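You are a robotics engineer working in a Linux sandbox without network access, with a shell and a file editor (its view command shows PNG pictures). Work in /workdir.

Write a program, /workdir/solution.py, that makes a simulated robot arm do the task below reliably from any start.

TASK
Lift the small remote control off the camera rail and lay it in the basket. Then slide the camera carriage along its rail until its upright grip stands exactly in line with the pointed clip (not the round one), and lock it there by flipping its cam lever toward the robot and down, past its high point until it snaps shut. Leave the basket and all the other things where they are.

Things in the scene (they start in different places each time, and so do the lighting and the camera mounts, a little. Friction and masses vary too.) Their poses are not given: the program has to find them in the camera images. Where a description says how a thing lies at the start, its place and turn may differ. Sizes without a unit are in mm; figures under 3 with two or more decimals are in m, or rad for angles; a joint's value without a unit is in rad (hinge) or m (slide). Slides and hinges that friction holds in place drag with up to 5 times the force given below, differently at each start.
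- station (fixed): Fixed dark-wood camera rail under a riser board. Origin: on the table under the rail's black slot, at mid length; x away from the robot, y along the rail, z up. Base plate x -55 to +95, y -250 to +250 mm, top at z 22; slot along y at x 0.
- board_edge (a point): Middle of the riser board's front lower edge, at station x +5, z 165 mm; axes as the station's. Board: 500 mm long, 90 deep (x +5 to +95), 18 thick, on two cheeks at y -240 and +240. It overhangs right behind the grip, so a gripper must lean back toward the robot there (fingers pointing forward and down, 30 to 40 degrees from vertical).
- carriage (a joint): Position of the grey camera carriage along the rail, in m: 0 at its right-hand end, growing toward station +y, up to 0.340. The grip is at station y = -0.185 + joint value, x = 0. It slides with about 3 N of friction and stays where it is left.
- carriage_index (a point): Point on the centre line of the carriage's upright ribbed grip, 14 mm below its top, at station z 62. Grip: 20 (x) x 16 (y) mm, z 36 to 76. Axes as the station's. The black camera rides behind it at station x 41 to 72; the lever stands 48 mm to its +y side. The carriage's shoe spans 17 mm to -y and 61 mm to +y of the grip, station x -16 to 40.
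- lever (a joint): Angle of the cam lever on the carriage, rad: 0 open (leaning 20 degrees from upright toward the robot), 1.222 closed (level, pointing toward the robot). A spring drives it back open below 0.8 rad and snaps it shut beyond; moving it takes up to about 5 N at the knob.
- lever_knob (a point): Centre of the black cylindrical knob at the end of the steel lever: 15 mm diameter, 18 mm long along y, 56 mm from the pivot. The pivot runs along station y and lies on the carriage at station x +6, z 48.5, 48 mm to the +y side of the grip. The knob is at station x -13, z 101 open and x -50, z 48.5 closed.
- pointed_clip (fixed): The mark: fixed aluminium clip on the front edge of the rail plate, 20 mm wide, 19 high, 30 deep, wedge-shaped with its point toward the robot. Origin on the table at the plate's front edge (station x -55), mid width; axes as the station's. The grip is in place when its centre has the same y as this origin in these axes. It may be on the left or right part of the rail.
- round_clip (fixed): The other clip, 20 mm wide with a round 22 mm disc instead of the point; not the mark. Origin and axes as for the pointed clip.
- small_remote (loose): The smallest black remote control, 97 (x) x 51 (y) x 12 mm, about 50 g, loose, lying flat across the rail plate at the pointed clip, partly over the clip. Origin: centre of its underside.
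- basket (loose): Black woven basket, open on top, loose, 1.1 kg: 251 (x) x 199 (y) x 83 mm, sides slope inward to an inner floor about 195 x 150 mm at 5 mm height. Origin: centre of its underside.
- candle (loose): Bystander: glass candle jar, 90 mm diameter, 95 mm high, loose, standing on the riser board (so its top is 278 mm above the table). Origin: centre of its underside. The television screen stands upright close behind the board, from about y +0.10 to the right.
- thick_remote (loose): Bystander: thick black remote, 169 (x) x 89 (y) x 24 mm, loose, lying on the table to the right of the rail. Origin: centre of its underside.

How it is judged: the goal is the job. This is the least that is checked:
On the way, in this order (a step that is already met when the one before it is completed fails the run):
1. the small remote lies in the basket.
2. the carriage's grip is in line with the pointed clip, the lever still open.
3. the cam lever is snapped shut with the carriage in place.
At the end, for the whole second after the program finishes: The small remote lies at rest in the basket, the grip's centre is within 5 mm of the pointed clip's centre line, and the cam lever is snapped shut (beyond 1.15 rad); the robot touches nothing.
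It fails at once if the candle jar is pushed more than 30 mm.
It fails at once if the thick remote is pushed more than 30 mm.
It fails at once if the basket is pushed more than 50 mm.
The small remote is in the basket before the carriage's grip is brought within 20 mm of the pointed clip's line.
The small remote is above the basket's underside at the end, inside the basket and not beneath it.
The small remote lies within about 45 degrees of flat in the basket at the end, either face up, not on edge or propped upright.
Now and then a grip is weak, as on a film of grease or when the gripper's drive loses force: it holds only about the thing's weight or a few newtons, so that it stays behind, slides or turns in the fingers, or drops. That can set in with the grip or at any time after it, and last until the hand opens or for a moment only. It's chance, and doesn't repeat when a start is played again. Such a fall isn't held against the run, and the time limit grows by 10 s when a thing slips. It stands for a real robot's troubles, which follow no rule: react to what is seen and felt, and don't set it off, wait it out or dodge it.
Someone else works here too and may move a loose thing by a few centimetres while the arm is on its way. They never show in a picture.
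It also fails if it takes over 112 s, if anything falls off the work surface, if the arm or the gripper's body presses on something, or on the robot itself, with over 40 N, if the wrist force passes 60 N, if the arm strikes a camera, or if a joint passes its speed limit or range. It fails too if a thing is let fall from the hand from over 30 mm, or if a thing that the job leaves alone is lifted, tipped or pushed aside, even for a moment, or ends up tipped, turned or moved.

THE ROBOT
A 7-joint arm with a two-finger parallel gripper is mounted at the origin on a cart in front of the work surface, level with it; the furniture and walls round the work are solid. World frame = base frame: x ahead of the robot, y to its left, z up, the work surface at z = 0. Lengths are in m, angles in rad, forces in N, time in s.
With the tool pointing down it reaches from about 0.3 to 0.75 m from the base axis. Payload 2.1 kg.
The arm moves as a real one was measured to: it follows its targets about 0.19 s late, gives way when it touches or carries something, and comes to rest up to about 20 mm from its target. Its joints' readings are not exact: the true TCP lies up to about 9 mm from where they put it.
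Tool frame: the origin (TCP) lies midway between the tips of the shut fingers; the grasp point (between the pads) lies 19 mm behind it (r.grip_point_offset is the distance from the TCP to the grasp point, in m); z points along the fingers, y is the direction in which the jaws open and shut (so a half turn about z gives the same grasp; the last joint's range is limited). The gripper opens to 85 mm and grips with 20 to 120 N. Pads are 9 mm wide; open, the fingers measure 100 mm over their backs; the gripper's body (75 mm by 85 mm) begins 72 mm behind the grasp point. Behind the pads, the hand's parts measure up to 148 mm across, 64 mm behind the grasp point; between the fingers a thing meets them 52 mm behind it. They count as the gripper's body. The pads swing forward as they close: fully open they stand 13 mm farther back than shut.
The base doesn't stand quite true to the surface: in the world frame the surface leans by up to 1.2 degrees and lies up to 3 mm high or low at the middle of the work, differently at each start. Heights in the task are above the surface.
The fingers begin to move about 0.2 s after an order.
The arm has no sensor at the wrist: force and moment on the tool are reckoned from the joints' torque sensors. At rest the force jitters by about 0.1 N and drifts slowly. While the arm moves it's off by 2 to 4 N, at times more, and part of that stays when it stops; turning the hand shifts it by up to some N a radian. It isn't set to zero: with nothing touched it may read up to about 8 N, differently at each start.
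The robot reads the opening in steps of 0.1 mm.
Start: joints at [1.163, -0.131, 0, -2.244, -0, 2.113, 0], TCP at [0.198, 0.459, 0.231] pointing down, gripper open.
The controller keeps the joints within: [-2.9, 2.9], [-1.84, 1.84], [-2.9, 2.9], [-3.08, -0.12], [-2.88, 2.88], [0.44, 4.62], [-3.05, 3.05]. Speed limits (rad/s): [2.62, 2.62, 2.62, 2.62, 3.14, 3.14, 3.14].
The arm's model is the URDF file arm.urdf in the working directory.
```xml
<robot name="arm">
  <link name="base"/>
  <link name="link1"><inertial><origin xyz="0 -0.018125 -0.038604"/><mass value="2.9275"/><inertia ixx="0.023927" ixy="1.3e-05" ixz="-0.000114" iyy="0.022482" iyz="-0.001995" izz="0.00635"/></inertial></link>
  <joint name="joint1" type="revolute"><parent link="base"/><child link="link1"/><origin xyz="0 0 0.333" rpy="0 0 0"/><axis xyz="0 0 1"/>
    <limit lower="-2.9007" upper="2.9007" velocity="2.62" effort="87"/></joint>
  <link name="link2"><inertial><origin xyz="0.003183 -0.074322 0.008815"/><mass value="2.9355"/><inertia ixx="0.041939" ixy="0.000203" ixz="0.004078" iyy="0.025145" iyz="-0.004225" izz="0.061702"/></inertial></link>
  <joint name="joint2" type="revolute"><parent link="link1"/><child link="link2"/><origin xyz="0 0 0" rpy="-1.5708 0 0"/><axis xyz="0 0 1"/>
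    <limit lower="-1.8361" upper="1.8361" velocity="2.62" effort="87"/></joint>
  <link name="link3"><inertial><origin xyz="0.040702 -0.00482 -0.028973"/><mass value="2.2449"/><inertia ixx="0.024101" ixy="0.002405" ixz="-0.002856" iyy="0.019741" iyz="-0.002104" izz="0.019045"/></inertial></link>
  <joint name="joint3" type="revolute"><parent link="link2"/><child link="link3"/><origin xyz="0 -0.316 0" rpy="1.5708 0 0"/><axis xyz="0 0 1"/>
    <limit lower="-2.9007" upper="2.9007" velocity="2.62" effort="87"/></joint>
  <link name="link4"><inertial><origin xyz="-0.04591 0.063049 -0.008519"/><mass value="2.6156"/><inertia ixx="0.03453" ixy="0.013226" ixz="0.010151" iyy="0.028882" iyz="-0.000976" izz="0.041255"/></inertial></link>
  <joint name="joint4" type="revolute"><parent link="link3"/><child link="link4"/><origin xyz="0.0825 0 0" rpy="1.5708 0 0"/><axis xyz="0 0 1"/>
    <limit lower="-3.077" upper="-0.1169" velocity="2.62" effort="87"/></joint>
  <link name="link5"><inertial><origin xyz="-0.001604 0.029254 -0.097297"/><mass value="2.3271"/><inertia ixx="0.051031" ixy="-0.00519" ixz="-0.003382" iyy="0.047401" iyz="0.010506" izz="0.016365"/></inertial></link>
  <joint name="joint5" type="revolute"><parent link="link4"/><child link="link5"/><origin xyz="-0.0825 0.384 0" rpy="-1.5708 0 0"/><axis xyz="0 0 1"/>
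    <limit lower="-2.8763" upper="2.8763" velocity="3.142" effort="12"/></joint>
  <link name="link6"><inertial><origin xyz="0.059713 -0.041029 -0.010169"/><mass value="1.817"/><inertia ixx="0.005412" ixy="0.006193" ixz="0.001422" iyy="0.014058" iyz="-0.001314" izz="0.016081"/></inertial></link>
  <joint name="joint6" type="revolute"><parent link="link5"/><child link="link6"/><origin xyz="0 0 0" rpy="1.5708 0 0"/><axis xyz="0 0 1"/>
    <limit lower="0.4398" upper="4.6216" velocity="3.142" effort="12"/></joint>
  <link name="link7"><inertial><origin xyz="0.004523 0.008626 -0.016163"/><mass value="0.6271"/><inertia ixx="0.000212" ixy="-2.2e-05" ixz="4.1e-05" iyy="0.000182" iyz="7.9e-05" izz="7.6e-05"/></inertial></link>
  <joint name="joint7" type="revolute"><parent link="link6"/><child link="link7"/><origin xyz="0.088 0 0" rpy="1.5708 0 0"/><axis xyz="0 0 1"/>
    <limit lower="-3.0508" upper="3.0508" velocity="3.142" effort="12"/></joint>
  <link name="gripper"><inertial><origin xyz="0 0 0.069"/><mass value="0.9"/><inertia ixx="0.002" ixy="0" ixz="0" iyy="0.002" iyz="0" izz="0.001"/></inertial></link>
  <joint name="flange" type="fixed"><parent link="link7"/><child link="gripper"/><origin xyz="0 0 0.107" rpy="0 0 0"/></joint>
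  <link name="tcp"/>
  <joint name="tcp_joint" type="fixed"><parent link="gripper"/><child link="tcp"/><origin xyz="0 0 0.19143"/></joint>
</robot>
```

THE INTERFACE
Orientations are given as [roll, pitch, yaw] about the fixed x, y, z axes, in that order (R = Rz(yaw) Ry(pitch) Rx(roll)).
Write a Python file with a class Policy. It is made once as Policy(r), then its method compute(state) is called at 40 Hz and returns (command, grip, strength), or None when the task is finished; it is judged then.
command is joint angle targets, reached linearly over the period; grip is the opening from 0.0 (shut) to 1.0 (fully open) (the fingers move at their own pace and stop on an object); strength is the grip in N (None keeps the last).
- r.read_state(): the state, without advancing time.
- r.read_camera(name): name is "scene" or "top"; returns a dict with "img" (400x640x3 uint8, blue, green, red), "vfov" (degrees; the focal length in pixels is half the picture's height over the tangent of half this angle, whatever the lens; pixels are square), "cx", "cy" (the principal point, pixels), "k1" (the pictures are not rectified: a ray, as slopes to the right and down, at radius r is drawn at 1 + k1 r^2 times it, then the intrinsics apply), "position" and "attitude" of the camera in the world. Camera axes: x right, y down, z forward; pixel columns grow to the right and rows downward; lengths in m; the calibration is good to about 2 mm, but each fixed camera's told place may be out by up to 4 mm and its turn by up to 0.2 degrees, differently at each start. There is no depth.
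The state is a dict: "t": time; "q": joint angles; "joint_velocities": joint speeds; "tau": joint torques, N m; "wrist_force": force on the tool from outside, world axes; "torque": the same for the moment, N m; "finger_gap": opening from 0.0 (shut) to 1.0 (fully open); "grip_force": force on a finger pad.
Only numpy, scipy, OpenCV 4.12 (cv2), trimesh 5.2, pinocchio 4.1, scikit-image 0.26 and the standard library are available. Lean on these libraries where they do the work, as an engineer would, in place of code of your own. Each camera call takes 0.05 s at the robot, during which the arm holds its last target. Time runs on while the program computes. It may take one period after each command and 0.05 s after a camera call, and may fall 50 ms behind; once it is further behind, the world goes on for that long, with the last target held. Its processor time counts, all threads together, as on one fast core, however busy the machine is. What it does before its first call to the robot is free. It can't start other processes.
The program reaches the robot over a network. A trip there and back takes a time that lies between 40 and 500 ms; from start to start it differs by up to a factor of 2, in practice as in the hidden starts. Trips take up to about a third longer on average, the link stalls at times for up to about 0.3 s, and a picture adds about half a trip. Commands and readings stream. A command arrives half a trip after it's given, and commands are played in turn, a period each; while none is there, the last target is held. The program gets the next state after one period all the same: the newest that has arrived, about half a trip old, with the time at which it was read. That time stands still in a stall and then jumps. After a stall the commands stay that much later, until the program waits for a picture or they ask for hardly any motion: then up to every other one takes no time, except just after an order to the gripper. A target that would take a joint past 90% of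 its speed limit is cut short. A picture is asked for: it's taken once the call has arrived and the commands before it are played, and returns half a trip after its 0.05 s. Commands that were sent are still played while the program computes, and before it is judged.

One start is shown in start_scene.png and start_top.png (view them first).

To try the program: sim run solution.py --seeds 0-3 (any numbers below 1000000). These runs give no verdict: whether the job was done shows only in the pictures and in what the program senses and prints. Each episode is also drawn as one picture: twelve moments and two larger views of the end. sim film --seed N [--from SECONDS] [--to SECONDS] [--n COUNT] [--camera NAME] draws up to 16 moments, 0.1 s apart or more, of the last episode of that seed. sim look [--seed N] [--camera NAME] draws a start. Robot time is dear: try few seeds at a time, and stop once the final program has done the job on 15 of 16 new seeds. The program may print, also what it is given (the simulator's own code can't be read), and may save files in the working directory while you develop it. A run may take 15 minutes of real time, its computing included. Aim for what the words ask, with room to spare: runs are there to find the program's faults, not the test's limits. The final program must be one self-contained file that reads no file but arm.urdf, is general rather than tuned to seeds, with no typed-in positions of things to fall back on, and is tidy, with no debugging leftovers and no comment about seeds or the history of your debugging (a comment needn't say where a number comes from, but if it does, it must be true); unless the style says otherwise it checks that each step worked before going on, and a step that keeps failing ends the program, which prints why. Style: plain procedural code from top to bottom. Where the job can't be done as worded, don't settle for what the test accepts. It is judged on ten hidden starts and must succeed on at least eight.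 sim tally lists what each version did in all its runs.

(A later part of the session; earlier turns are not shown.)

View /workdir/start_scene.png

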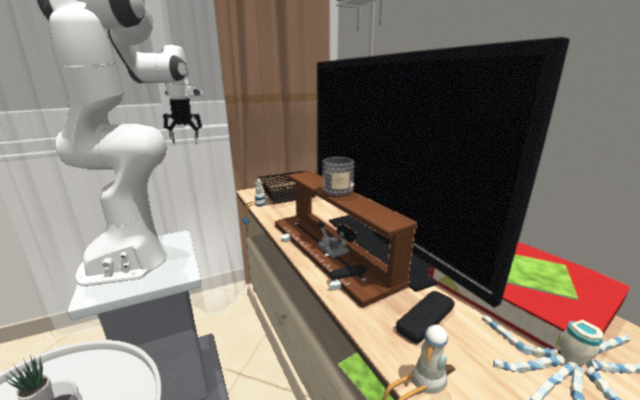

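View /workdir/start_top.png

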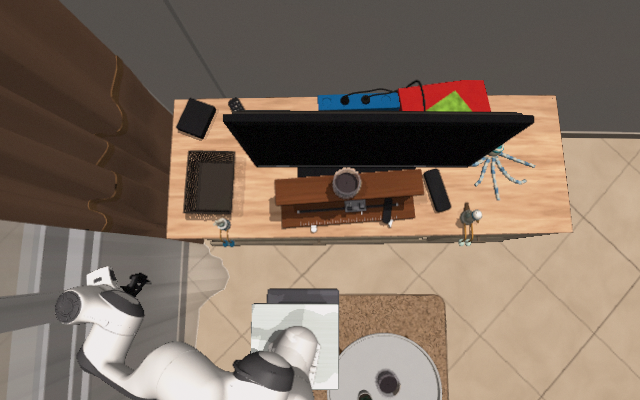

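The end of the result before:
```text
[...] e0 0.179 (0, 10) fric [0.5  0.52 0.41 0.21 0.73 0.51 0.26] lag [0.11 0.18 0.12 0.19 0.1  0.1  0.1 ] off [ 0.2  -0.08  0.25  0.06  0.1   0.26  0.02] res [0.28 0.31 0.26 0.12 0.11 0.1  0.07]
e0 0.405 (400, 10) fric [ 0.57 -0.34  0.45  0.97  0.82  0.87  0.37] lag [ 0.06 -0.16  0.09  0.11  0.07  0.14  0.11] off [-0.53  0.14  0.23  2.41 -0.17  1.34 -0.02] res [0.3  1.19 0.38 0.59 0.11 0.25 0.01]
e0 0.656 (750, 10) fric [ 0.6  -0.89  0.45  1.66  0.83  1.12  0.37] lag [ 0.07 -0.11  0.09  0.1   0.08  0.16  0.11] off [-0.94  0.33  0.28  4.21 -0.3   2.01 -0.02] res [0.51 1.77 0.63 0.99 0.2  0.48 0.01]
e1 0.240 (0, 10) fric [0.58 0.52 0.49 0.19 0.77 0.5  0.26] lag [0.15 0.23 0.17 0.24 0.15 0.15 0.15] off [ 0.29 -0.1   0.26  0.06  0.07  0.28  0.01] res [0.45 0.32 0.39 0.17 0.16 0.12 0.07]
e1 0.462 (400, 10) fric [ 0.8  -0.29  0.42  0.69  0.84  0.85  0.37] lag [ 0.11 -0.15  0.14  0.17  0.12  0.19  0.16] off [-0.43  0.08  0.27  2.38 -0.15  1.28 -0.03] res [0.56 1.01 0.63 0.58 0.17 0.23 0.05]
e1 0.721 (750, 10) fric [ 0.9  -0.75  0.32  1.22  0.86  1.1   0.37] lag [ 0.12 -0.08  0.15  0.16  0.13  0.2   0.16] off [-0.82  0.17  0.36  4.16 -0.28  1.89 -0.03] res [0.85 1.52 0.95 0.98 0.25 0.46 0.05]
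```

```bash
cd /workdir; sed -i 's/J=np.array(\[jacobian(q) for q in Q\])/J=np.array([pin.computeFrameJacobian(ARM,ARM_DATA,q,ARM.getFrameId("gripper"),pin.LOCAL_WORLD_ALIGNED) for q in Q])/; s/((0,0),(400,15),(750,15))/((200,15),(400,15),(750,15))/; s/for kx in (0,400,750)/for kx in (200,400,750)/; s/(4,6,8,10)/(6,7,8,9,10,11,12)/' dev/ident.py; OMP_NUM_THREADS=1 python3 dev/ident.py
```

```text
run_500_120 0.615 (200, 11) fric [0.86 0.43 0.75 0.54 0.89 0.57 0.38] lag [0.07 0.05 0.04 0.04 0.11 0.06 0.09] off [-0.19 -0.73 -0.87  0.55  0.35  0.67 -0.06] res [1.26 1.13 0.65 0.45 0.38 0.3  0.13]
run_500_120 0.836 (400, 11) fric [1.04 0.47 0.86 0.69 0.88 0.52 0.38] lag [0.07 0.08 0.05 0.06 0.1  0.07 0.09] off [-0.34 -1.23 -1.22  0.89  0.37  0.84 -0.06] res [1.67 1.7  0.88 0.74 0.39 0.35 0.13]
run_500_120 1.257 (750, 11) fric [1.37 0.54 1.02 0.98 0.86 0.47 0.38] lag [0.07 0.1  0.06 0.07 0.09 0.08 0.09] off [-0.6  -2.08 -1.82  1.48  0.4   1.13 -0.06] res [2.4  2.7  1.35 1.3  0.41 0.5  0.13]
e0 0.210 (200, 11) fric [0.64 0.23 0.58 0.51 0.81 0.6  0.37] lag [ 0.03 -0.17  0.05  0.08  0.1   0.04  0.09] off [-0.07 -0.21  0.27  0.78 -0.03  0.65 -0.03] res [0.15 0.82 0.16 0.17 0.1  0.06 0.02]
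e0 0.236 (400, 11) fric [ 0.77 -0.01  0.74  0.79  0.76  0.6   0.37] lag [ 0.05 -0.25  0.06  0.08  0.07  0.07  0.09] off [-0.11  0.04  0.38  1.19 -0.04  0.74 -0.03] res [0.18 0.88 0.17 0.23 0.1  0.07 0.02]
e0 0.358 (750, 12) fric [ 0.96 -0.32  1.    1.28  0.69  0.59  0.36] lag [ 0.03 -0.18  0.04  0.05  0.04  0.08  0.07] off [-0.14  0.15  0.56  1.89 -0.07  0.9  -0.03] res [0.37 1.15 0.36 0.35 0.11 0.13 0.03]
e1 0.215 (200, 12) fric [0.71 0.13 0.63 0.44 0.83 0.6  0.37] lag [ 0.06 -0.21  0.07  0.11  0.16  0.06  0.11] off [-0.01 -0.27  0.28  0.78 -0.03  0.65 -0.03] res [0.24 0.76 0.19 0.16 0.08 0.06 0.02]
e1 0.256 (400, 12) fric [ 0.77 -0.1   0.74  0.74  0.8   0.59  0.37] lag [ 0.08 -0.21  0.09  0.11  0.12  0.1   0.11] off [-0.06 -0.06  0.4   1.2  -0.04  0.73 -0.03] res [0.3  0.84 0.24 0.22 0.11 0.07 0.02]
e1 0.387 (750, 12) fric [ 0.88 -0.4   0.9   1.25  0.76  0.59  0.37] lag [ 0.08 -0.12  0.09  0.11  0.09  0.13  0.11] off [-0.12 -0.01  0.61  1.93 -0.08  0.86 -0.03] res [0.49 1.17 0.42 0.35 0.14 0.12 0.02]
```

```bash
cd /workdir; cat > dev/ident2.py <<'E'
exec(open('/workdir/dev/ident.py').read().split("for name in")[0])
from scipy.optimize import least_squares
D=[]
for name,d in (('run_500_120',10),('e0',10),('e1',11)):
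    t,C,Q,F=data(name); V=ndimage.gaussian_filter1d(Q,2,axis=0,order=1)*40
    ok=np.linalg.norm(F-ndimage.median_filter(F,(400,1)),axis=1)<4; ok[:160]=False
    if name[0]=='r': ok&=~((t>61)&(t<69))&~((t>49)&(t<52))&~((t>75)&(t<78))
    ok&=np.abs(V).max(1)>.04
    J=np.array([jacobian(q) for q in Q]); JF=np.array([pin.computeFrameJacobian(ARM,ARM_DATA,q,ARM.getFrameId("gripper"),pin.LOCAL_WORLD_ALIGNED) for q in Q])
    D.append([x[ok] for x in (J[:,:3],JF,np.roll(C,d,0)-Q,V)])
def res(f,kx,kr):
    out=[]
    for J,JF,E,V in D:
        K=np.diag(Kq)+np.einsum('nij,i,nik->njk',JF,np.r_[[kx]*3,[kr]*3],JF)
        e=np.einsum('nij,nj->ni',J,E-np.linalg.solve(K,(f*np.tanh(V/.02))[...,None])[...,0]); v=np.einsum('nij,nj->ni',J,V)
        u=v/np.linalg.norm(v,axis=1,keepdims=True); P=np.eye(3)-u[:,:,None]*u[:,None]
        b=np.linalg.solve(P.sum(0),np.einsum('nij,nj->i',P,e)); out.append(np.einsum('nij,nj->ni',P,e-b))
    return np.vstack(out).ravel()*1e3
print('none',res(np.zeros(7),0,0).std())
for kx,kr in((0,0),(200,15),(400,15),(750,15)):
    r=least_squares(res,np.full(7,.5),args=(kx,kr)); print(kx,r.x,r.fun.std(), r.x/Kq*1e3,res(np.array([.8,.7,.75,.75,.8,.58,.37]),kx,kr).std())
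E
OMP_NUM_THREADS=1 python3 dev/ident2.py
```

```text
none 3.688545626364842
0 [0.42 0.24 0.42 0.23 0.65 0.43 0.5 ] 2.598048627626193 [10.52  7.97  8.43  9.39 18.68 17.32 50.  ] 5.1216169275761
200 [1.04 1.25 1.06 0.82 1.06 1.06 0.15] 2.024431947881957 [25.98 41.61 21.11 32.83 30.2  42.25 15.24] 2.2265524573466857
400 [1.29 1.4  1.2  1.19 0.96 0.92 0.28] 1.9044136088481365 [32.24 46.8  24.03 47.56 27.35 36.94 28.28] 2.2615564156433017
750 [1.63 1.54 1.31 1.81 0.82 0.85 0.44] 1.8764324784224842 [40.73 51.47 26.16 72.22 23.37 33.85 43.69] 2.415558988307771
```

```bash
cd /workdir; python3 - <<'E'
s=open('solution.py').read()
a=s.index('# The hand. Boxes'); b=s.index('# Motion. Speeds')
s=s[:a]+'''# The robot. Capsules (link, end, end, radius) cover what can get in the top camera's way.
FULL_OPENING, PAD_WIDTH = 85, 9
CAPSULES = [("tcp", (0, -35, -25), (0, 35, -25), 24),
            ("tcp", (0, -55, -82), (0, 55, -82), 30),
            ("tcp", (0, 0, -110), (0, 0, -330), 52),
            ("tcp", (0, 0, -215), (40, 40, -215), 42),
            ("tcp", (68, 32, -215), (32, 68, -215), 26),
            ("link6", (0, 0, 0), (88, 0, 0), 58),
            ("link5", (0, -5, 0), (0, 78, 0), 58),
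            ("link5", (0, 85, 0), (0, 75, -190), 45),
            ("link5", (0, 40, -190), (0, 0, -384), 68)]

'''+s[b:]
a=s.index('def unhidden'); b=s.index('def warmth')
s=s[:a]+'''def unhidden(image, boxes=()):
    """1 where the top picture isn't covered by the arm, the board or the given station boxes."""
    camera = rig.cameras["top"]
    mask = np.ones(image.shape[:2], np.float32)
    board = (BOARD_FRONT, BOARD_BACK), (-PLATE_END, PLATE_END), (BOARD_BOTTOM, BOARD_TOP)
    for box in (board, *boxes):
        corners = to_world(rig.station, np.stack(np.meshgrid(*box), -1).reshape(-1, 3))
        cv2.fillConvexPoly(mask, cv2.convexHull(project(camera, corners).round().astype(np.int32)), 0)
    forward(rig.state["q"])
    for link, *ends, radius in CAPSULES:
        ends = to_world(ARM_DATA.oMf[ARM.getFrameId(link)].homogeneous, ends) + rig.reading_error
        distance = camera["pose"][2, 3] - ends[:, 2].max()
        cv2.line(mask, *project(camera, ends).round().astype(int).tolist(), 0,
                 round(2 * radius * MM * camera["focal"] / distance))
    return mask


'''+s[b:]
a=s.index('def box_corners'); b=s.index('# ---------------------------------------------------------------- pictures')
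s=s[:a]+s[b:]
open('solution.py','w').write(s)
E
python3 dev/show.py run_500_120
cat > dev/mc7.py <<'E'
import sys; sys.path.insert(0,'/workdir/dev')
from show import *
d=load('run_500_120'); im=np.zeros((400,640,3)); rig.reading_error=np.zeros(3); cam0=dict(rig.cameras['top'])
for X,Z,lean,yaw in((-85,95,17,0),(-105,90,17,0),(-105,90,17,-20),(-95,100,22,-20)):
  print(X,Z,lean,yaw)
  for y in(-180,-130,-50,0,120,150,195):
    row=[]
    for dy in(-60,0,50,100,140,180,220):
      worst=0
      for k in range(8):
        g=np.random.default_rng(k); U=g.uniform
        rig.station=pose([U(.47,.515),U(-.19,-.08),0],[0,0,np.radians(U(-5,5))]); P=cam0['pose'].copy(); P[:2,3]=U(.28,.345),U(-.127,-.09); rig.cameras['top']=dict(cam0,pose=P)
        try:
            q=ELBOW_OUT
            for yy in np.linspace(0,y+dy,6): q=inverse(rig.station@pose(np.array([X,yy,Z])*MM,np.radians([180,-lean,yaw])),q)
        except StepFailed: worst=9; continue
        rig.state=dict(q=q); worst=max(worst,1-plan_view(unhidden(im),np.arange(-65,15,2),y+np.arange(-45,45,2),28).mean())
      row.append('%.2f'%worst)
    print('  ',y,row)
E
OMP_NUM_THREADS=1 python3 dev/mc7.py
```

View /tmp/a.png

```text
-85 95 17 0
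   -180 ['1.00', '1.00', '0.65', '0.46', '0.12', '0.00', '0.00']
   -130 ['1.00', '0.95', '0.57', '0.37', '0.05', '0.00', '0.00']
   -50 ['1.00', '0.60', '0.57', '0.21', '0.00', '0.00', '0.00']
   0 ['0.97', '0.48', '0.53', '0.13', '0.00', '0.00', '0.00']
   120 ['0.30', '0.55', '0.35', '0.01', '0.00', '0.00', '0.00']
   150 ['0.22', '0.57', '0.29', '0.00', '0.00', '0.00', '0.00']
   195 ['0.27', '0.55', '0.21', '0.00', '0.00', '0.00', '0.00']
-105 90 17 0
   -180 ['1.00', '0.97', '0.39', '0.19', '0.01', '0.00', '0.00']
   -130 ['1.00', '0.82', '0.24', '0.15', '0.00', '0.00', '0.00']
   -50 ['0.95', '0.31', '0.24', '0.05', '0.00', '0.00', '0.00']
   0 ['0.80', '0.16', '0.21', '0.02', '0.00', '0.00', '0.00']
   120 ['0.08', '0.25', '0.12', '0.00', '0.00', '0.00', '0.00']
   150 ['0.05', '0.24', '0.09', '0.00', '0.00', '0.00', '0.00']
   195 ['0.07', '0.23', '0.06', '0.00', '0.00', '0.00', '0.00']
-105 90 17 -20
   -180 ['1.00', '0.73', '0.16', '0.06', '0.00', '0.00', '0.00']
   -130 ['1.00', '0.44', '0.14', '0.04', '0.00', '0.00', '0.00']
   -50 ['0.84', '0.15', '0.12', '0.01', '0.00', '0.00', '0.00']
   0 ['0.48', '0.18', '0.10', '0.00', '0.00', '0.00', '0.00']
   120 ['0.09', '0.18', '0.04', '0.00', '0.00', '0.00', '0.00']
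   150 ['0.09', '0.15', '0.02', '0.00', '0.00', '0.00', '0.00']
   195 ['0.11', '0.14', '0.01', '0.00', '0.00', '0.00', '0.00']
-95 100 22 -20
   -180 ['1.00', '0.55', '0.10', '0.02', '0.00', '0.00', '0.00']
   -130 ['0.94', '0.30', '0.10', '0.01', '0.00', '0.00', '0.00']
   -50 ['0.63', '0.19', '0.07', '0.00', '0.00', '0.00', '0.00']
   0 ['0.34', '0.18', '0.04', '0.00', '0.00', '0.00', '0.00']
   120 ['0.14', '0.13', '0.01', '0.00', '0.00', '0.00', '0.00']
   150 ['0.14', '0.13', '0.00', '0.00', '0.00', '0.00', '0.00']
   195 ['0.16', '0.11', '0.00', '0.00', '0.00', '0.00', '0.00']
```

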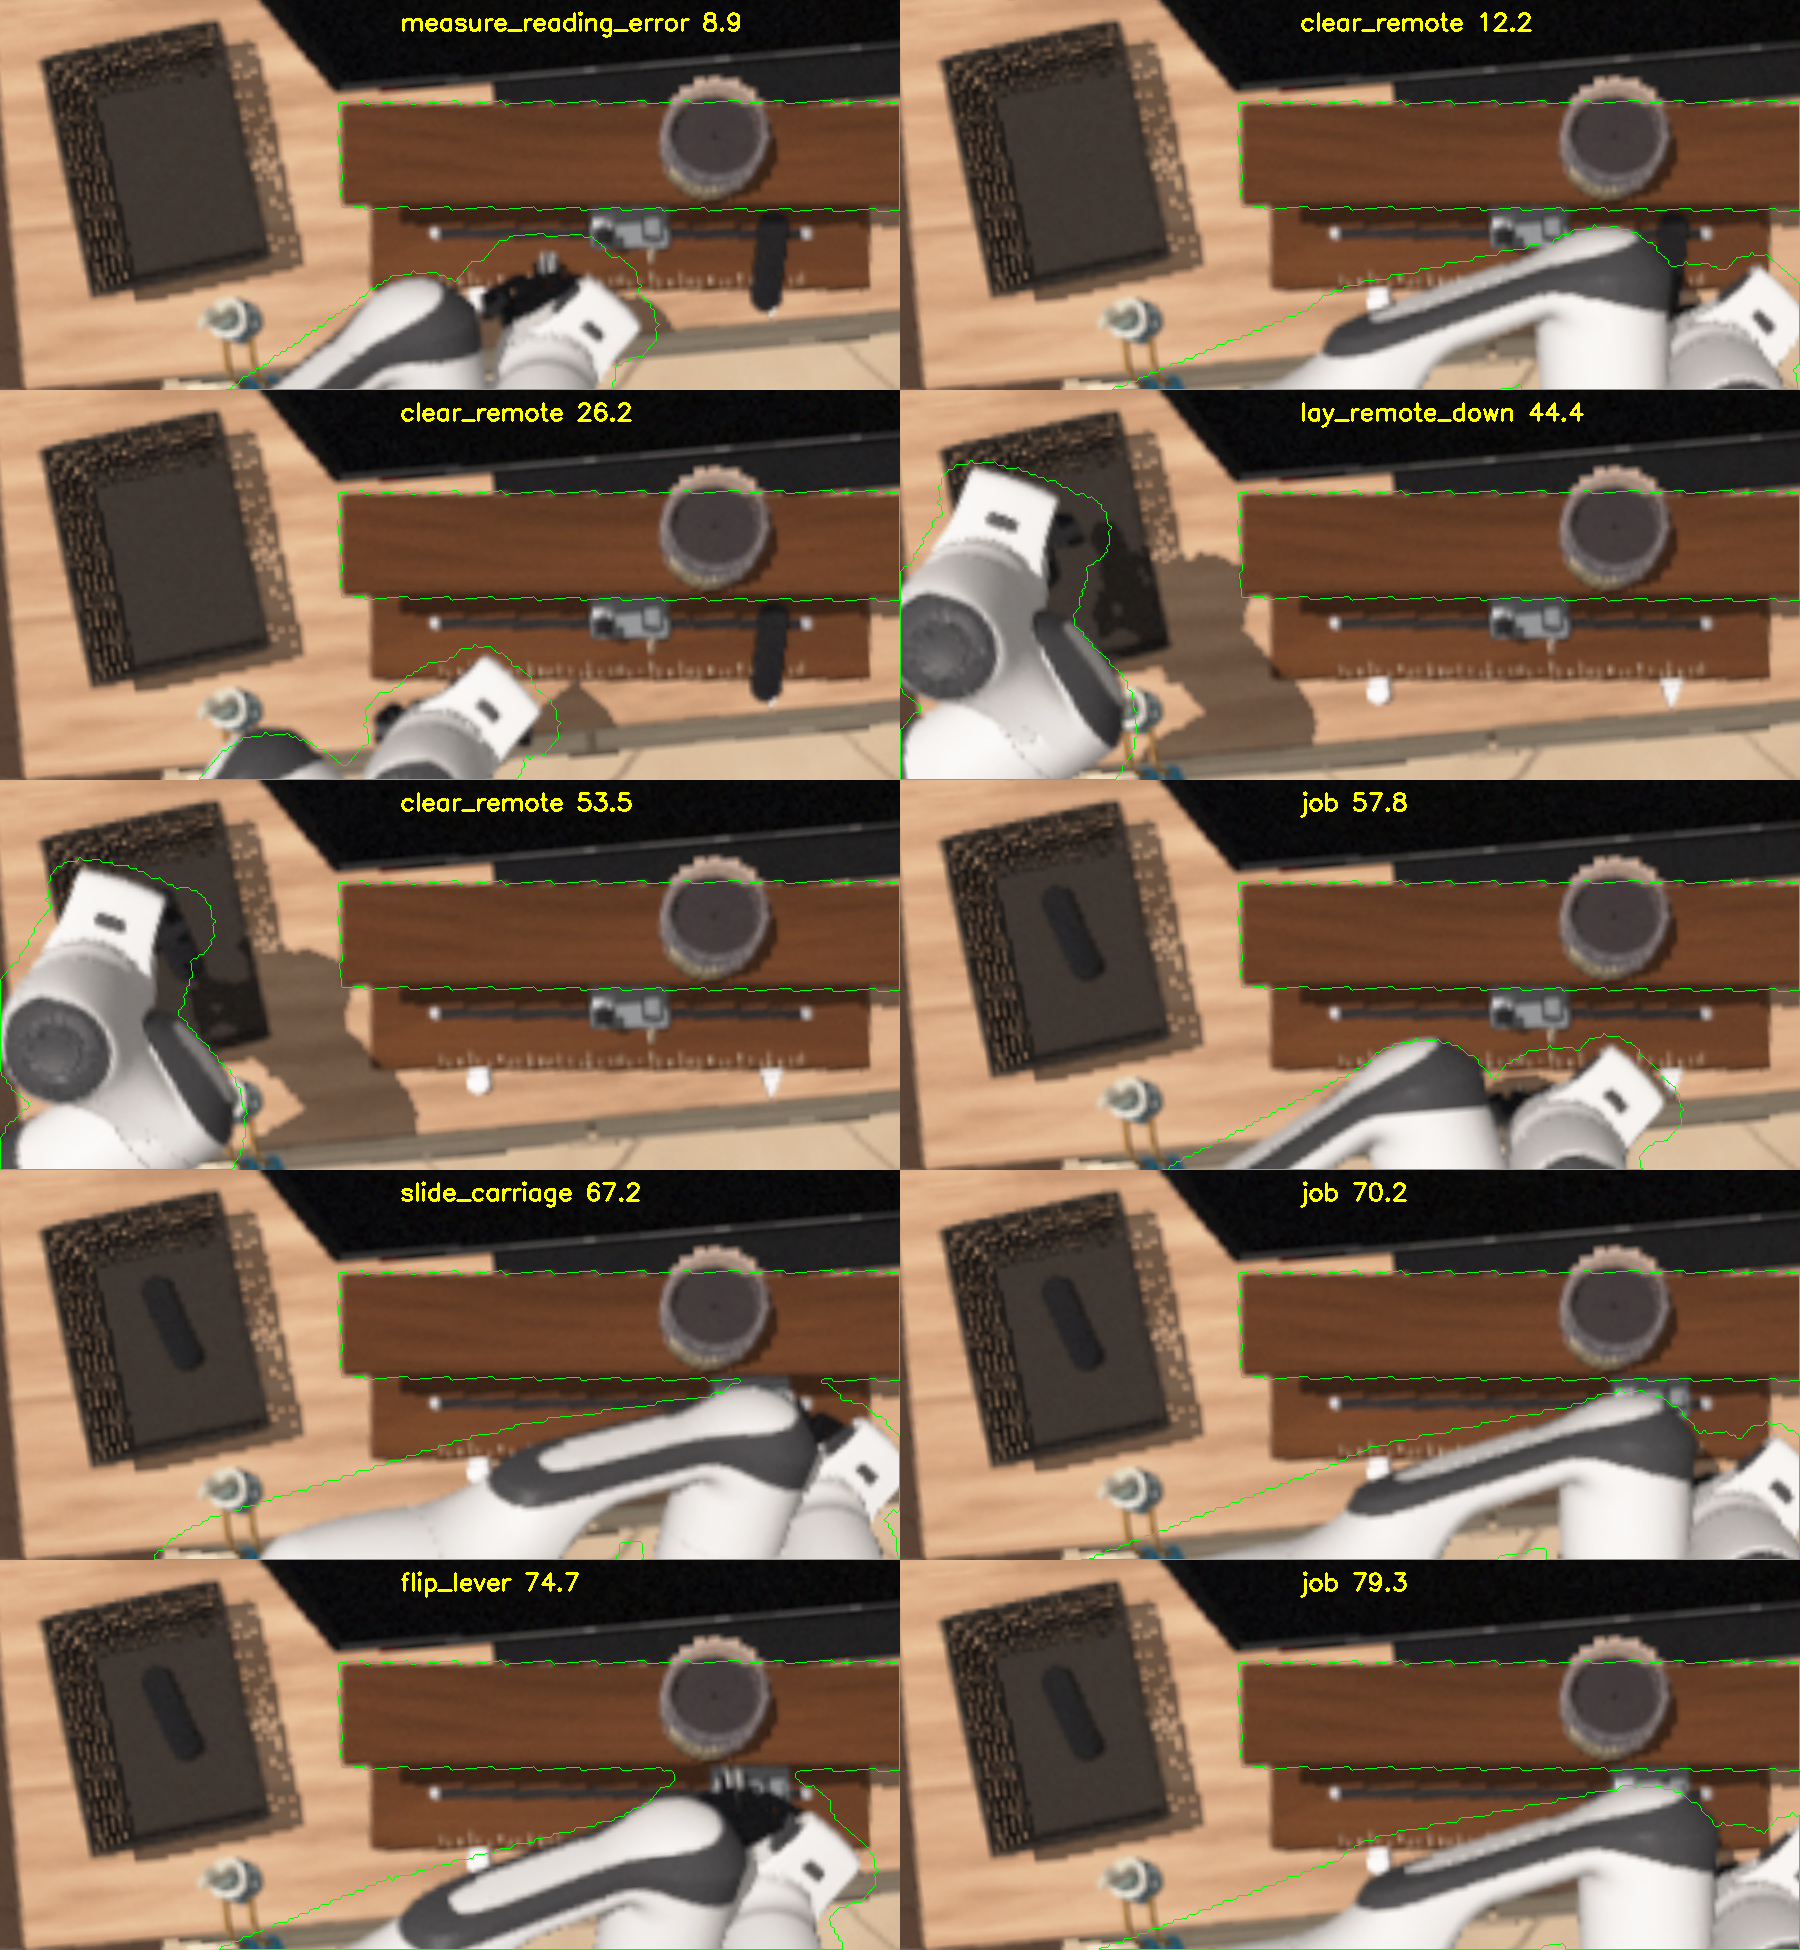

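```bash
cd /workdir; python3 - <<'E'
s=open('solution.py').read()
a=s.index('# Motion. Speeds'); b=s.index('ARM = pin.build')
s=s[:a]+'''# The arm's servo as a rough model: joint and hand stiffness, and the joints' friction (N m).
JOINT_STIFFNESS = np.diag([40, 30, 50, 25, 35, 25, 10])
HAND_STIFFNESS = np.diag([400, 400, 400, 15, 15, 15])
JOINT_FRICTION = np.array([1.1, 1.2, 1.05, 1.05, 0.85, 0.75, 0.35])

# The working posture, with the elbow out to the left, and a posture on the way there.
ELBOW_OUT = np.array([1.93, 1.0, -2.17, -2.78, 1.06, 2.07, -0.98])
ELBOW_TURNED = np.array([2.72, 0.12, -2.15, -1.92, -0.12, 1.51, -0.49])

FAST, NEAR, SLOW, CREEP = 250, 130, 35, 15          # mm/s
JOINT_SPEED = 1.1                                   # rad/s
GRIP_FORCE, TOUCH_FORCE, BUMP_FORCE = 40, 6, 25     # N
STEERING_GAIN, MAX_PUSH = 1.4, 0.04                 # 1/s, m
LEAST_LAG, MOST_LAG = 11, 22                        # periods from a command to its reading
XYZ, ALONG_RAIL = (0, 1, 2), (1,)

'''+s[b:]
s=s.replace('TCP = ARM.getFrameId("tcp")','TCP, FLANGE = ARM.getFrameId("tcp"), ARM.getFrameId("gripper")')
a=s.index('def find_basket'); b=s.index('def find_remote')
s=s[:a]+'''def find_basket(image, last=None):
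    """The basket's rim, anywhere on the table or close to where it last stood."""
    xs, ys, yaws = np.arange(-110, 340, 4), np.arange(-750, 750, 4), range(-45, 46, 3)
    if last is not None:
        xs, ys = last.centre[:, None] + np.arange(-210, 210, 3)
        yaws = range(last.yaw - 18, last.yaw + 19, 3)
    red = ndimage.grey_opening(plan_view(image[..., 2], xs, ys, BASKET_RIM), 3)
    dark = ramp(red / rig.table_colour[2], 0.55, 0.35)
    evidence = (2 * dark - 1) * plan_view(unhidden(image), xs, ys, BASKET_RIM)
    basket = match_shape(evidence, xs, ys, BASKET_RIM_SIZE, 5, 16, yaws)
    if basket.score < (0.5 if last is None else 0.2):
        raise StepFailed("the basket isn't seen")
    return basket


'''+s[b:]
a=s.index('def remote_in_basket'); b=s.index('def find_fingertips')
s=s[:a]+'''def remote_in_basket(image, basket):
    """Whether something of the remote's shape lies on the basket's floor, which is a little paler."""
    xs, ys = basket.centre[:, None] + np.arange(-120, 120, 2)
    red = ndimage.grey_opening(plan_view(image[..., 2], xs, ys, BASKET_FLOOR + REMOTE_THICKNESS), 5)
    x, y = xs[:, None] - basket.centre[0], ys - basket.centre[1]
    cos, sin = heading(basket.yaw)
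    floor = (np.abs(x * cos + y * sin) < 88) & (np.abs(y * cos - x * sin) < 55)
    evidence = floor * np.log(np.median(red[floor]) / (red + 1)).clip(-0.5, 0.5)
    found = match_shape(evidence, xs, ys, REMOTE_SIZE, 12, 12, range(-90, 90, 10))
    print("in basket", found)
    return found.score > 0.06


'''+s[b:]
a=s.index('def find_fingertips'); b=s.index('def lever_is_shut')
s=s[:a]+'''def find_fingertips(image, near_y):
    """Station x and y of the shut grey fingertips, standing on the wood in front of the slot."""
    xs, ys = np.arange(-40, -5, 0.5), near_y + np.arange(-22, 22, 0.5)
    view = plan_view(image, xs, ys, PLATE_TOP + 8)
    wood = np.median(view[-20:], axis=(0, 1))
    grey = view[..., 0] - wood[0] / wood[2] * view[..., 2]
    if grey.max() < 20:
        raise StepFailed("the fingertips aren't seen on the rail plate")
    grey = ramp(grey, 0.25 * grey.max(), 0.75 * grey.max())
    y = np.average(ys, weights=grey.sum(0))
    along = grey[:, np.abs(ys - y) < 6].mean(1)
    return np.array([xs[along > along.max() / 2].max() - PAD_WIDTH / 2, y])


'''+s[b:]
a=s.index('# ---------------------------------------------------------------- the arm')
s=s[:a]+'''# ---------------------------------------------------------------- the arm

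def forward(q):
    pin.framesForwardKinematics(ARM, ARM_DATA, q)
    return ARM_DATA.oMf[TCP].homogeneous


def jacobian(q, frame=TCP):
    return pin.computeFrameJacobian(ARM, ARM_DATA, q, frame, pin.LOCAL_WORLD_ALIGNED)


def damped_solve(rates, error):
    return rates.T @ np.linalg.solve(rates @ rates.T + 1e-5 * np.eye(len(rates)), error)


def inverse(goal, q):
    """Joint angles close to q that put the TCP at the goal.

    At the rail the shoulder is held bent, with the elbow out to the left: that keeps the leaning
    hand away from singular postures and joint limits. Further left, near the curtain, the elbow
    comes back up and the forearm's roll is held at zero instead.
    """
    left = ramp(goal[1, 3], 0.08, 0.3)
    posture = np.array([0, 1 - left, 0, 0, 0.4 * left, 0, 0])
    for _ in range(40):
        now = forward(q)
        error = np.r_[goal[:3, 3] - now[:3, 3], pin.log3(goal[:3, :3] @ now[:3, :3].T),
                      (1 - left) * ELBOW_OUT[1] - posture @ q]
        if np.abs(error).max() < 1e-4:
            break
        step = damped_solve(np.vstack([jacobian(q), posture]), error)
        q = q + step * min(1, 0.2 / np.abs(step).max())
    room = np.minimum(q - ARM.lowerPositionLimit, ARM.upperPositionLimit - q).min()
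    if np.abs(error).max() > 1e-3 or room < 0.04:
        raise StepFailed(f"the hand can't reach station {to_station(goal[:3, 3]).round()} mm")
    return q


def timed(path, times, ease):
    """The joint path sampled once a period, its corners and ends rounded over `ease` periods."""
    clock = np.arange(-ease, times[-1] / PERIOD + ease + 1) * PERIOD
    targets = np.stack([np.interp(clock, times, joint) for joint in np.transpose(path)], 1)
    return ndimage.uniform_filter1d(targets, 2 * ease + 1, axis=0, mode="nearest")


def plan(places, speed):
    """Joint targets along straight lines through places (x, y, z, lean, yaw).

    The fingers point down and, by `lean`, forward; the jaws stay level.
    """
    path, times = [rig.q], [0]
    for *point, lean, yaw in places:
        start = forward(path[-1])
        goal = rig.station @ pose(np.array(point) * MM, np.radians([180, -lean, yaw]))
        shift = goal[:3, 3] - rig.reading_error - start[:3, 3]
        turn = pin.log3(goal[:3, :3] @ start[:3, :3].T)
        count = 1 + int(max(np.linalg.norm(shift) / 0.008, np.linalg.norm(turn) / 0.03))
        for share in np.arange(1, count + 1) / count:
            between = pose(start[:3, 3] + share * shift, (0, 0, 0))
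            between[:3, :3] = pin.exp3(share * turn) @ start[:3, :3]
            path.append(inverse(between, path[-1]))
            times.append(times[-1] + max(np.linalg.norm(shift) / count / (speed * MM),
                                         np.abs(path[-1] - path[-2]).max() / JOINT_SPEED))
    return timed(path, times, ease=int(np.clip(speed / 20, 3, 10)))


def hand_point():
    """The TCP in the station's frame, from the joints' readings and their measured error."""
    return to_station(forward(rig.state["q"])[:3, 3] + rig.reading_error)


def gap():
    return rig.state["finger_gap"] * FULL_OPENING


def command(target, axes=XYZ):
    """One period at the target, with a lead for joint friction and a push against sag and load.

    The push integrates, along the given station axes, how far the TCP is from its recent path.
    """
    rig.drag = np.clip(rig.drag + (target - rig.q) / 0.003, -1, 1)
    rig.q = target
    rig.trail.append(forward(target)[:3, 3])
    if not rig.stalled:
        errors = np.array(rig.trail)[:-LEAST_LAG] - forward(rig.state["q"])[:3, 3]
        error = errors[np.linalg.norm(errors, axis=1).argmin()]
        directions = rig.station[:3, list(axes)]
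        rig.push = np.clip(rig.push + STEERING_GAIN * PERIOD * directions @ (error @ directions),
                           -MAX_PUSH, MAX_PUSH)
    rates = jacobian(target, FLANGE)
    lead = np.linalg.solve(JOINT_STIFFNESS + rates.T @ HAND_STIFFNESS @ rates, JOINT_FRICTION * rig.drag)
    q = target + lead + damped_solve(jacobian(target), np.r_[rig.push, 0, 0, 0])
    q = q.clip(ARM.lowerPositionLimit + 0.01, ARM.upperPositionLimit - 0.01)
    read_at = rig.state["t"]
    rig.state = yield q, rig.opening / FULL_OPENING, GRIP_FORCE
    rig.stalled = rig.state["t"] == read_at
    rig.forces.append(rig.state["wrist_force"])


def wait(seconds):
    for _ in range(round(seconds / PERIOD)):
        yield from command(rig.q, axes=())


def settle(tolerance, axes=XYZ, patience=2.0):
    """Wait until the hand is at rest within the tolerance (mm) of its target, or patience ends."""
    errors = deque(maxlen=6)
    for _ in range(round(patience / PERIOD)):
        yield from command(rig.q, axes)
        if not rig.stalled:
            errors.append((forward(rig.q) - forward(rig.state["q"]))[:3, 3] @ rig.station[:3, :3] / MM)
            if (len(errors) == errors.maxlen and np.abs(errors[-1][list(axes)]).max() < tolerance
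                    and np.ptp(errors, axis=0).max() < tolerance / 3):
                return


def feel_along(places, speed, force, axes=XYZ, give_up=lambda: False):
    """Move through the places. If resisted with the force (N), stop there and return the point."""
    targets = plan(places, speed)
    direction = (forward(targets[-1]) - forward(targets[0]))[:3, 3]
    direction /= np.linalg.norm(direction) + 1e-9
    unloaded = np.mean(rig.forces, axis=0)
    for index in range(len(targets) + LEAST_LAG):
        yield from command(targets[min(index, len(targets) - 1)], axes)
        while rig.stalled and speed <= SLOW:
            yield from command(rig.q, axes)
        load = np.mean(rig.forces, axis=0) - unloaded
        if -load @ direction > force or np.linalg.norm(load) > max(force, BUMP_FORCE):
            contact = hand_point()
            here = forward(rig.state["q"])[:3, 3]
            way_back = targets[:index + 1][::-2]
            overshoot = np.argmin([np.linalg.norm(forward(q)[:3, 3] - here) for q in way_back])
            for target in way_back[:overshoot + 1]:
                yield from command(target, axes=())
            return contact
        if give_up():
            break
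    return None


def move(places, speed, give_up=lambda: False):
    """Move through places that should be free."""
    contact = yield from feel_along(places, speed, BUMP_FORCE, give_up=give_up)
    if contact is not None:
        raise StepFailed(f"the hand bumped into something at station {contact.round()} mm")


def set_opening(opening):
    """Order the opening (mm) and wait until the fingers have moved and stopped."""
    before, rig.opening = gap(), opening
    gaps = deque(maxlen=8)
    for _ in range(round(2 / PERIOD)):
        yield from command(rig.q, axes=())
        if not rig.stalled:
            gaps.append(gap())
            if len(gaps) == gaps.maxlen and np.ptp(gaps) < 0.3 and abs(gap() - before) > 1:
                return


# ---------------------------------------------------------------- getting ready

def swing_elbow_out():
    """From the start to the working posture, with the hand high and in front of the table."""
    path = np.array([rig.q, ELBOW_TURNED, ELBOW_OUT])
    times = np.r_[0, np.abs(np.diff(path, axis=0)).max(1).cumsum()] / JOINT_SPEED
    for target in timed(path, times, ease=10):
        yield from command(target, axes=())


def stand_back_and_look(y):
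    """Take a top picture with the arm drawn back and to the left of station y."""
    place = -105, min(y + np.interp(y, (-180, 150), (120, 60)), PLATE_END - 30), 100, 23, -20
    way = [place]
    if hand_point()[1] > PLATE_END:
        way = [(*hand_point()[:2], 175, 20, 5), (-60, PLATE_END - 20, 185, 20, 0), place]
    yield from move(way, FAST)
    yield from settle(8)
    return look()


def measure_reading_error(y):
    """Touch the plate with shut fingers and look at them, to learn where the hand really is."""
    x, lean = -22, 33
    rig.opening = 0
    yield from move([(-70, y, 120, 22, 0), (-50, y, 75, 27, 0), (x, y, PLATE_TOP + 22, lean, 0)], NEAR)
    yield from settle(2.5)
    contact = yield from feel_along([(x, y, PLATE_TOP - 18, lean, 0)], CREEP, TOUCH_FORCE)
    if contact is None:
        raise StepFailed("the fingers didn't meet the rail plate")
    yield from wait(0.6)
    read = hand_point()
    error = np.r_[find_fingertips(look(), read[1]) - read[:2],
                  PLATE_TOP + PAD_WIDTH / 2 * np.sin(np.radians(lean)) - contact[2]]
    print("reading error", error.round(1), read.round(1))
    if np.linalg.norm(error) > 20:
        raise StepFailed("the fingers aren't where the joints put them")
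    rig.reading_error = rig.station[:3, :3] @ error * MM
    yield from move([(x - 8, y, PLATE_TOP + 25, lean, 0), (-65, y, 85, 25, 0)], NEAR)


# ---------------------------------------------------------------- the remote

def holding_remote():
    return rig.opening == 0 and 20 < gap() < 55


def pick_remote(remote, lean):
    """Pinch the remote across its middle and lift it. Returns whether it is in the hand."""
    x, y = remote.centre
    yaw = np.clip(remote.yaw, -55, 55)
    surface = PLATE_TOP if x > PLATE_FRONT - 7 and abs(y) < PLATE_END else 0
    behind = remote.centre - 25 * heading(yaw)
    way = [(*behind, PLATE_TOP + 60, lean, yaw), (x, y, surface + 22, lean, yaw)]
    if y > PLATE_END:
        way = [(-60, PLATE_END - 20, 175, lean, 0), (*behind, 175, lean, yaw)] + way
    rig.opening = 2 * REMOTE_SIZE[1] + 2
    yield from move(way, NEAR)
    yield from settle(3)
    contact = yield from feel_along([(x, y, surface - 10, lean, yaw)], CREEP, TOUCH_FORCE)
    height = surface - 10 if contact is None else contact[2]
    print("remote contact", contact)
    if height < surface + 5:
        # The pads swing down by about 5 mm as they close on the remote.
        yield from move([(x, y, height + 6, lean, yaw)], SLOW)
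        yield from settle(1.5, patience=1)
        yield from set_opening(0)
        print("remote gap", gap(), hand_point())
        if not holding_remote():
            yield from set_opening(2 * REMOTE_SIZE[1])
    yield from move([(x, y, surface + 32, lean, yaw), way[-2]], 70)
    return holding_remote()


def in_basket(basket, ahead, z, lean):
    """A place by the basket's middle, the hand turned away from the curtain as far as the rim allows."""
    yaw = np.clip(25, basket.yaw - 15, basket.yaw + 15)
    return *(basket.centre + ahead * heading(yaw)), z, lean, yaw


def carry_remote(basket, lean):
    """Carry the remote along the plate, between lever and board, to just above the basket."""
    x, y, _ = hand_point()
    way = [(x, y, 170)]
    if y < PLATE_END:
        way = [(-48, y, 140), (-50, max(y, PLATE_END - 25), 142), (-55, PLATE_END + 40, 170)]
    places = [(*point, lean, 0) for point in way]
    places += [in_basket(basket, 0, 175, lean), in_basket(basket, 0, 120, lean)]
    yield from move(places[:1], NEAR, give_up=lambda: not holding_remote())
    if holding_remote():
        yield from move(places[1:], 200, give_up=lambda: not holding_remote())
    return holding_remote()


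def lay_remote_down(basket, lean):
    """Lower the remote until it rests on the basket's floor, let go and rise again."""
    ahead = 18
    yield from move([in_basket(basket, -5, 110, lean), in_basket(basket, -5, 72, lean)], NEAR)
    contact = yield from feel_along([in_basket(basket, ahead, BASKET_FLOOR + 22, lean)], SLOW, 10)
    if contact is not None:
        # The remote has turned in the fingers and stands on its end: tip it over forwards.
        ahead = 35
        print("tip over", contact)
        yield from feel_along([in_basket(basket, ahead, contact[2] - 12, lean)], SLOW, 15)
    contact = yield from feel_along([in_basket(basket, ahead, BASKET_FLOOR - 15, lean)], CREEP, TOUCH_FORCE)
    print("basket contact", contact, basket, gap())
    if contact is None:
        raise StepFailed("the basket's floor wasn't felt")
    yield from set_opening(max(gap(), REMOTE_SIZE[1]) + 14)
    yield from move([in_basket(basket, ahead - 4, 45, lean), in_basket(basket, 0, 120, lean)], 100)


def put_remote_in_basket(remote_y, basket, grip_y):
    """Repeat looking, picking and laying down until the remote is seen in the basket."""
    for attempt in range(TRIES + 1):
        for y in (remote_y, remote_y - 200 * np.sign(remote_y)):
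            image = yield from stand_back_and_look(y)
            basket = find_basket(image, basket)
            remote = find_remote(image, grip_y)
            print("remote", remote, basket)
            if remote is not None:
                break
            if attempt > 0 and remote_in_basket(image, basket):
                return image
        else:
            raise StepFailed("the small remote is seen neither on the table nor in the basket")
        if attempt == TRIES:
            raise StepFailed(f"the small remote isn't in the basket after {TRIES} tries")

        # The further in the remote lies, the more the hand must lean to clear board and candle.
        x, remote_y = remote.centre
        lean = np.interp(x, (-15, 20), (26, 38)) if remote_y < PLATE_END + 60 else 12
        if not (yield from pick_remote(remote, lean)):
            print("The remote didn't come up with the hand.")
            continue
        lean = min(lean, 27)
        if not (yield from carry_remote(basket, lean)):
            print("The remote slipped out of the hand.")
            remote_y = hand_point()[1]
            continue
        yield from settle(8)
        basket = find_basket(look(), basket)
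        yield from lay_remote_down(basket, lean)
        remote_y = grip_y


# ---------------------------------------------------------------- the carriage

def at_grip(y, back=0):
    """The place for holding the carriage's grip, or `back` mm behind that along the fingers."""
    lean = 34
    return 2 - back * np.sin(np.radians(lean)), y, 57 + back * np.cos(np.radians(lean)), lean, 0


def slide_carriage(grip_y, mark):
    """Slide the carriage to the mark by its grip, and let go.

    Returns the station y at which the hand left it, or None if the hold wasn't sound.
    """
    def lost_hold():
        return abs(gap() - GRIP_WIDTH) > 4

    left_at = None
    rig.opening = GRIP_WIDTH + 20
    yield from move([at_grip(grip_y, 80), at_grip(grip_y, 42)], NEAR)
    yield from settle(2)
    contact = yield from feel_along([at_grip(grip_y)], SLOW, 10)
    if contact is None:
        yield from settle(2, patience=1)
        yield from set_opening(0)
    print("grip", contact, gap(), hand_point())
    if not lost_hold():
        free_push = rig.push
        for y, speed in ((mark + np.clip(grip_y - mark, -15, 15), 70), (mark, CREEP)):
            if contact is None and not lost_hold():
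                contact = yield from feel_along([at_grip(y)], speed, 32, ALONG_RAIL, lost_hold)
        if contact is None and not lost_hold():
            yield from settle(0.9, ALONG_RAIL)
        # Take the load off the arm, or it would spring against the grip when the fingers open.
        for push in np.linspace(rig.push, free_push, 10):
            rig.push, rig.drag = push, 0.7 * rig.drag
            yield from wait(PERIOD)
        yield from wait(0.5)
        left_at = None if lost_hold() else hand_point()[1]
        print("slid", contact, gap(), hand_point(), (rig.push - free_push) * 1000)
    if rig.opening == 0:
        yield from set_opening(GRIP_WIDTH + 20)
    y = hand_point()[1]
    yield from move([at_grip(y, 35)], 70)
    yield from move([at_grip(y, 90)], NEAR)
    return left_at


def align_carriage(image, mark):
    """Slide and look again until the grip is seen in line with the mark. Returns the grip's y."""
    grip_y = find_carriage(image)
    for attempt in range(TRIES):
        left_at = yield from slide_carriage(grip_y, mark)
        grip_y = find_carriage((yield from stand_back_and_look(hand_point()[1] + 20)))
        print("carriage", grip_y, mark, left_at, rig.dbg)
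        if left_at is not None and abs(grip_y - left_at) < 8:
            rig.reading_error = rig.reading_error + rig.station[:3, 1] * (grip_y - left_at) * MM
        if abs(grip_y - mark) < (1.8 if attempt < 2 else 3):
            return grip_y
    raise StepFailed(f"the grip is still {abs(grip_y - mark):.0f} mm off the mark after {TRIES} tries")


def shut_lever(grip_y):
    """Hook the shut fingers behind the knob and sweep it round its pivot, past the snap point."""
    y = grip_y + LEVER_Y
    angles = np.radians(np.linspace(3, 72, 9))
    sweep = [(PIVOT_X - radius * np.sin(angle), y, PIVOT_Z + radius * np.cos(angle), lean, 0)
             for angle, radius, lean in zip(angles, np.linspace(50, 43, 9), np.linspace(40, 30, 9))]
    rig.opening = 0
    for _ in range(TRIES):
        yield from move([(-60, y, 130, 27, 0), (-8, y, 130, 37, 0)], NEAR)
        yield from settle(2)
        yield from feel_along([(11, y, 108, 40, 0)], SLOW, 10)
        yield from settle(2)
        contact = yield from feel_along(sweep, SLOW, 18)
        print("lever", contact, hand_point())
        yield from move([(hand_point()[0] - 3, y, 128, 30, 0), (-65, y, 128, 27, 0)], NEAR)
        image = yield from stand_back_and_look(y)
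        if lever_is_shut(image, grip_y):
            return image
        print("The lever hasn't snapped shut.")
    raise StepFailed(f"the lever is still open after {TRIES} tries")


# ---------------------------------------------------------------- the job

def job():
    image = find_station()
    basket = find_basket(image)
    grip_y = find_carriage(image)
    remote = find_remote(image, grip_y)
    if remote is None:
        raise StepFailed("the small remote isn't seen")
    remote_y = remote.centre[1]

    bare_plate_y = grip_y + SHOE_LEFT + 40
    if remote_y > grip_y:
        bare_plate_y = min(bare_plate_y, (grip_y + SHOE_LEFT + remote_y - REMOTE_SIZE[1] / 2) / 2)
    yield from swing_elbow_out()
    yield from measure_reading_error(bare_plate_y)

    image = yield from put_remote_in_basket(remote_y, basket, grip_y)
    mark = find_pointed_clip(image)
    print("clips", rig.dbg)
    grip_y = yield from align_carriage(image, mark)
    image = yield from shut_lever(grip_y)

    miss = abs(find_carriage(image) - mark)
    if miss > 5:
        raise StepFailed(f"the carriage is locked {miss:.0f} mm off the mark")
    print(f"Done: the remote is in the basket and the carriage is locked {miss:.1f} mm from the mark.")


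class Policy:
    def __init__(self, r):
        rig.robot, rig.state, rig.stalled = r, r.read_state(), False
        rig.q, rig.opening = np.array(rig.state["q"]), FULL_OPENING
        rig.drag, rig.push, rig.reading_error = np.zeros(7), np.zeros(3), np.zeros(3)
        rig.trail = deque([forward(rig.q)[:3, 3]] * MOST_LAG, maxlen=MOST_LAG)
        rig.forces = deque([rig.state["wrist_force"]], maxlen=3)
        self.steps = job()
        self.started = False

    def compute(self, state):
        try:
            order = self.steps.send(state if self.started else None)
        except StopIteration:
            return None
        except StepFailed as reason:
            print(f"Stopped: {reason}.")
            return None
        self.started = True
        return order
'''
open('solution.py','w').write(s)
E
cat > /tmp/c.py <<'E'
import sys; sys.path.insert(0,'/workdir/dev')
from show import *
d=load('run_500_120'); sh=list(d['shots'])
for i,(tag,im) in enumerate(shots(d)):
    if i==0: print(find_fingertips(im,71)); b=find_basket(im)
    b2=find_basket(im,b); print(tag,b2); remote_in_basket(im,b)
dd=pickle.load(open('dev/s0.pkl','rb')); im=dd['scene'][0]['img']; B=cv2.resize(im[200:300,300:410],None,fx=10,fy=10,interpolation=cv2.INTER_CUBIC)
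for x in range(0,100,10):
  for z in (22,165): cv2.circle(B,tuple(((project(rig.cameras['scene'],to_world(rig.station,[x,-250,z]))-[300,200]+.5)*10).astype(int)),3,(0,255,0),-1)
cv2.imwrite('/tmp/a.png',cv2.convertScaleAbs(B,alpha=1.8))
E
python3 /tmp/c.py
```

View /tmp/a.png

```text
[-27.5  72.4]
measure_reading_error namespace(score=np.float32(0.88060904), yaw=12, centre=array([ 62., 446.]))
in basket namespace(score=np.float32(0.0067265197), yaw=-80, centre=array([158., 460.]))
clear_remote namespace(score=np.float32(0.8816037), yaw=12, centre=array([ 62., 446.]))
in basket namespace(score=np.float32(0.0064354595), yaw=-80, centre=array([158., 460.]))
clear_remote namespace(score=np.float32(0.88342166), yaw=12, centre=array([ 62., 446.]))
in basket namespace(score=np.float32(0.006013739), yaw=-80, centre=array([158., 460.]))
lay_remote_down namespace(score=np.float32(0.517785), yaw=12, centre=array([ 65., 443.]))
in basket namespace(score=np.float32(0.1886248), yaw=0, centre=array([ 66., 460.]))
clear_remote namespace(score=np.float32(0.53118634), yaw=12, centre=array([ 65., 443.]))
in basket namespace(score=np.float32(0.18644412), yaw=20, centre=array([ 60., 442.]))
job namespace(score=np.float32(0.87688786), yaw=12, centre=array([ 62., 446.]))
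in basket namespace(score=np.float32(0.20612189), yaw=20, centre=array([ 78., 450.]))
slide_carriage namespace(score=np.float32(0.8798961), yaw=12, centre=array([ 62., 446.]))
in basket namespace(score=np.float32(0.20807038), yaw=20, centre=array([ 78., 450.]))
job namespace(score=np.float32(0.88118035), yaw=12, centre=array([ 62., 446.]))
in basket namespace(score=np.float32(0.20644467), yaw=20, centre=array([ 78., 450.]))
flip_lever namespace(score=np.float32(0.8827758), yaw=12, centre=array([ 62., 446.]))
in basket namespace(score=np.float32(0.20773444), yaw=20, centre=array([ 78., 450.]))
job namespace(score=np.float32(0.8809156), yaw=12, centre=array([ 62., 446.]))
in basket namespace(score=np.float32(0.20591989), yaw=20, centre=array([ 78., 450.]))
```

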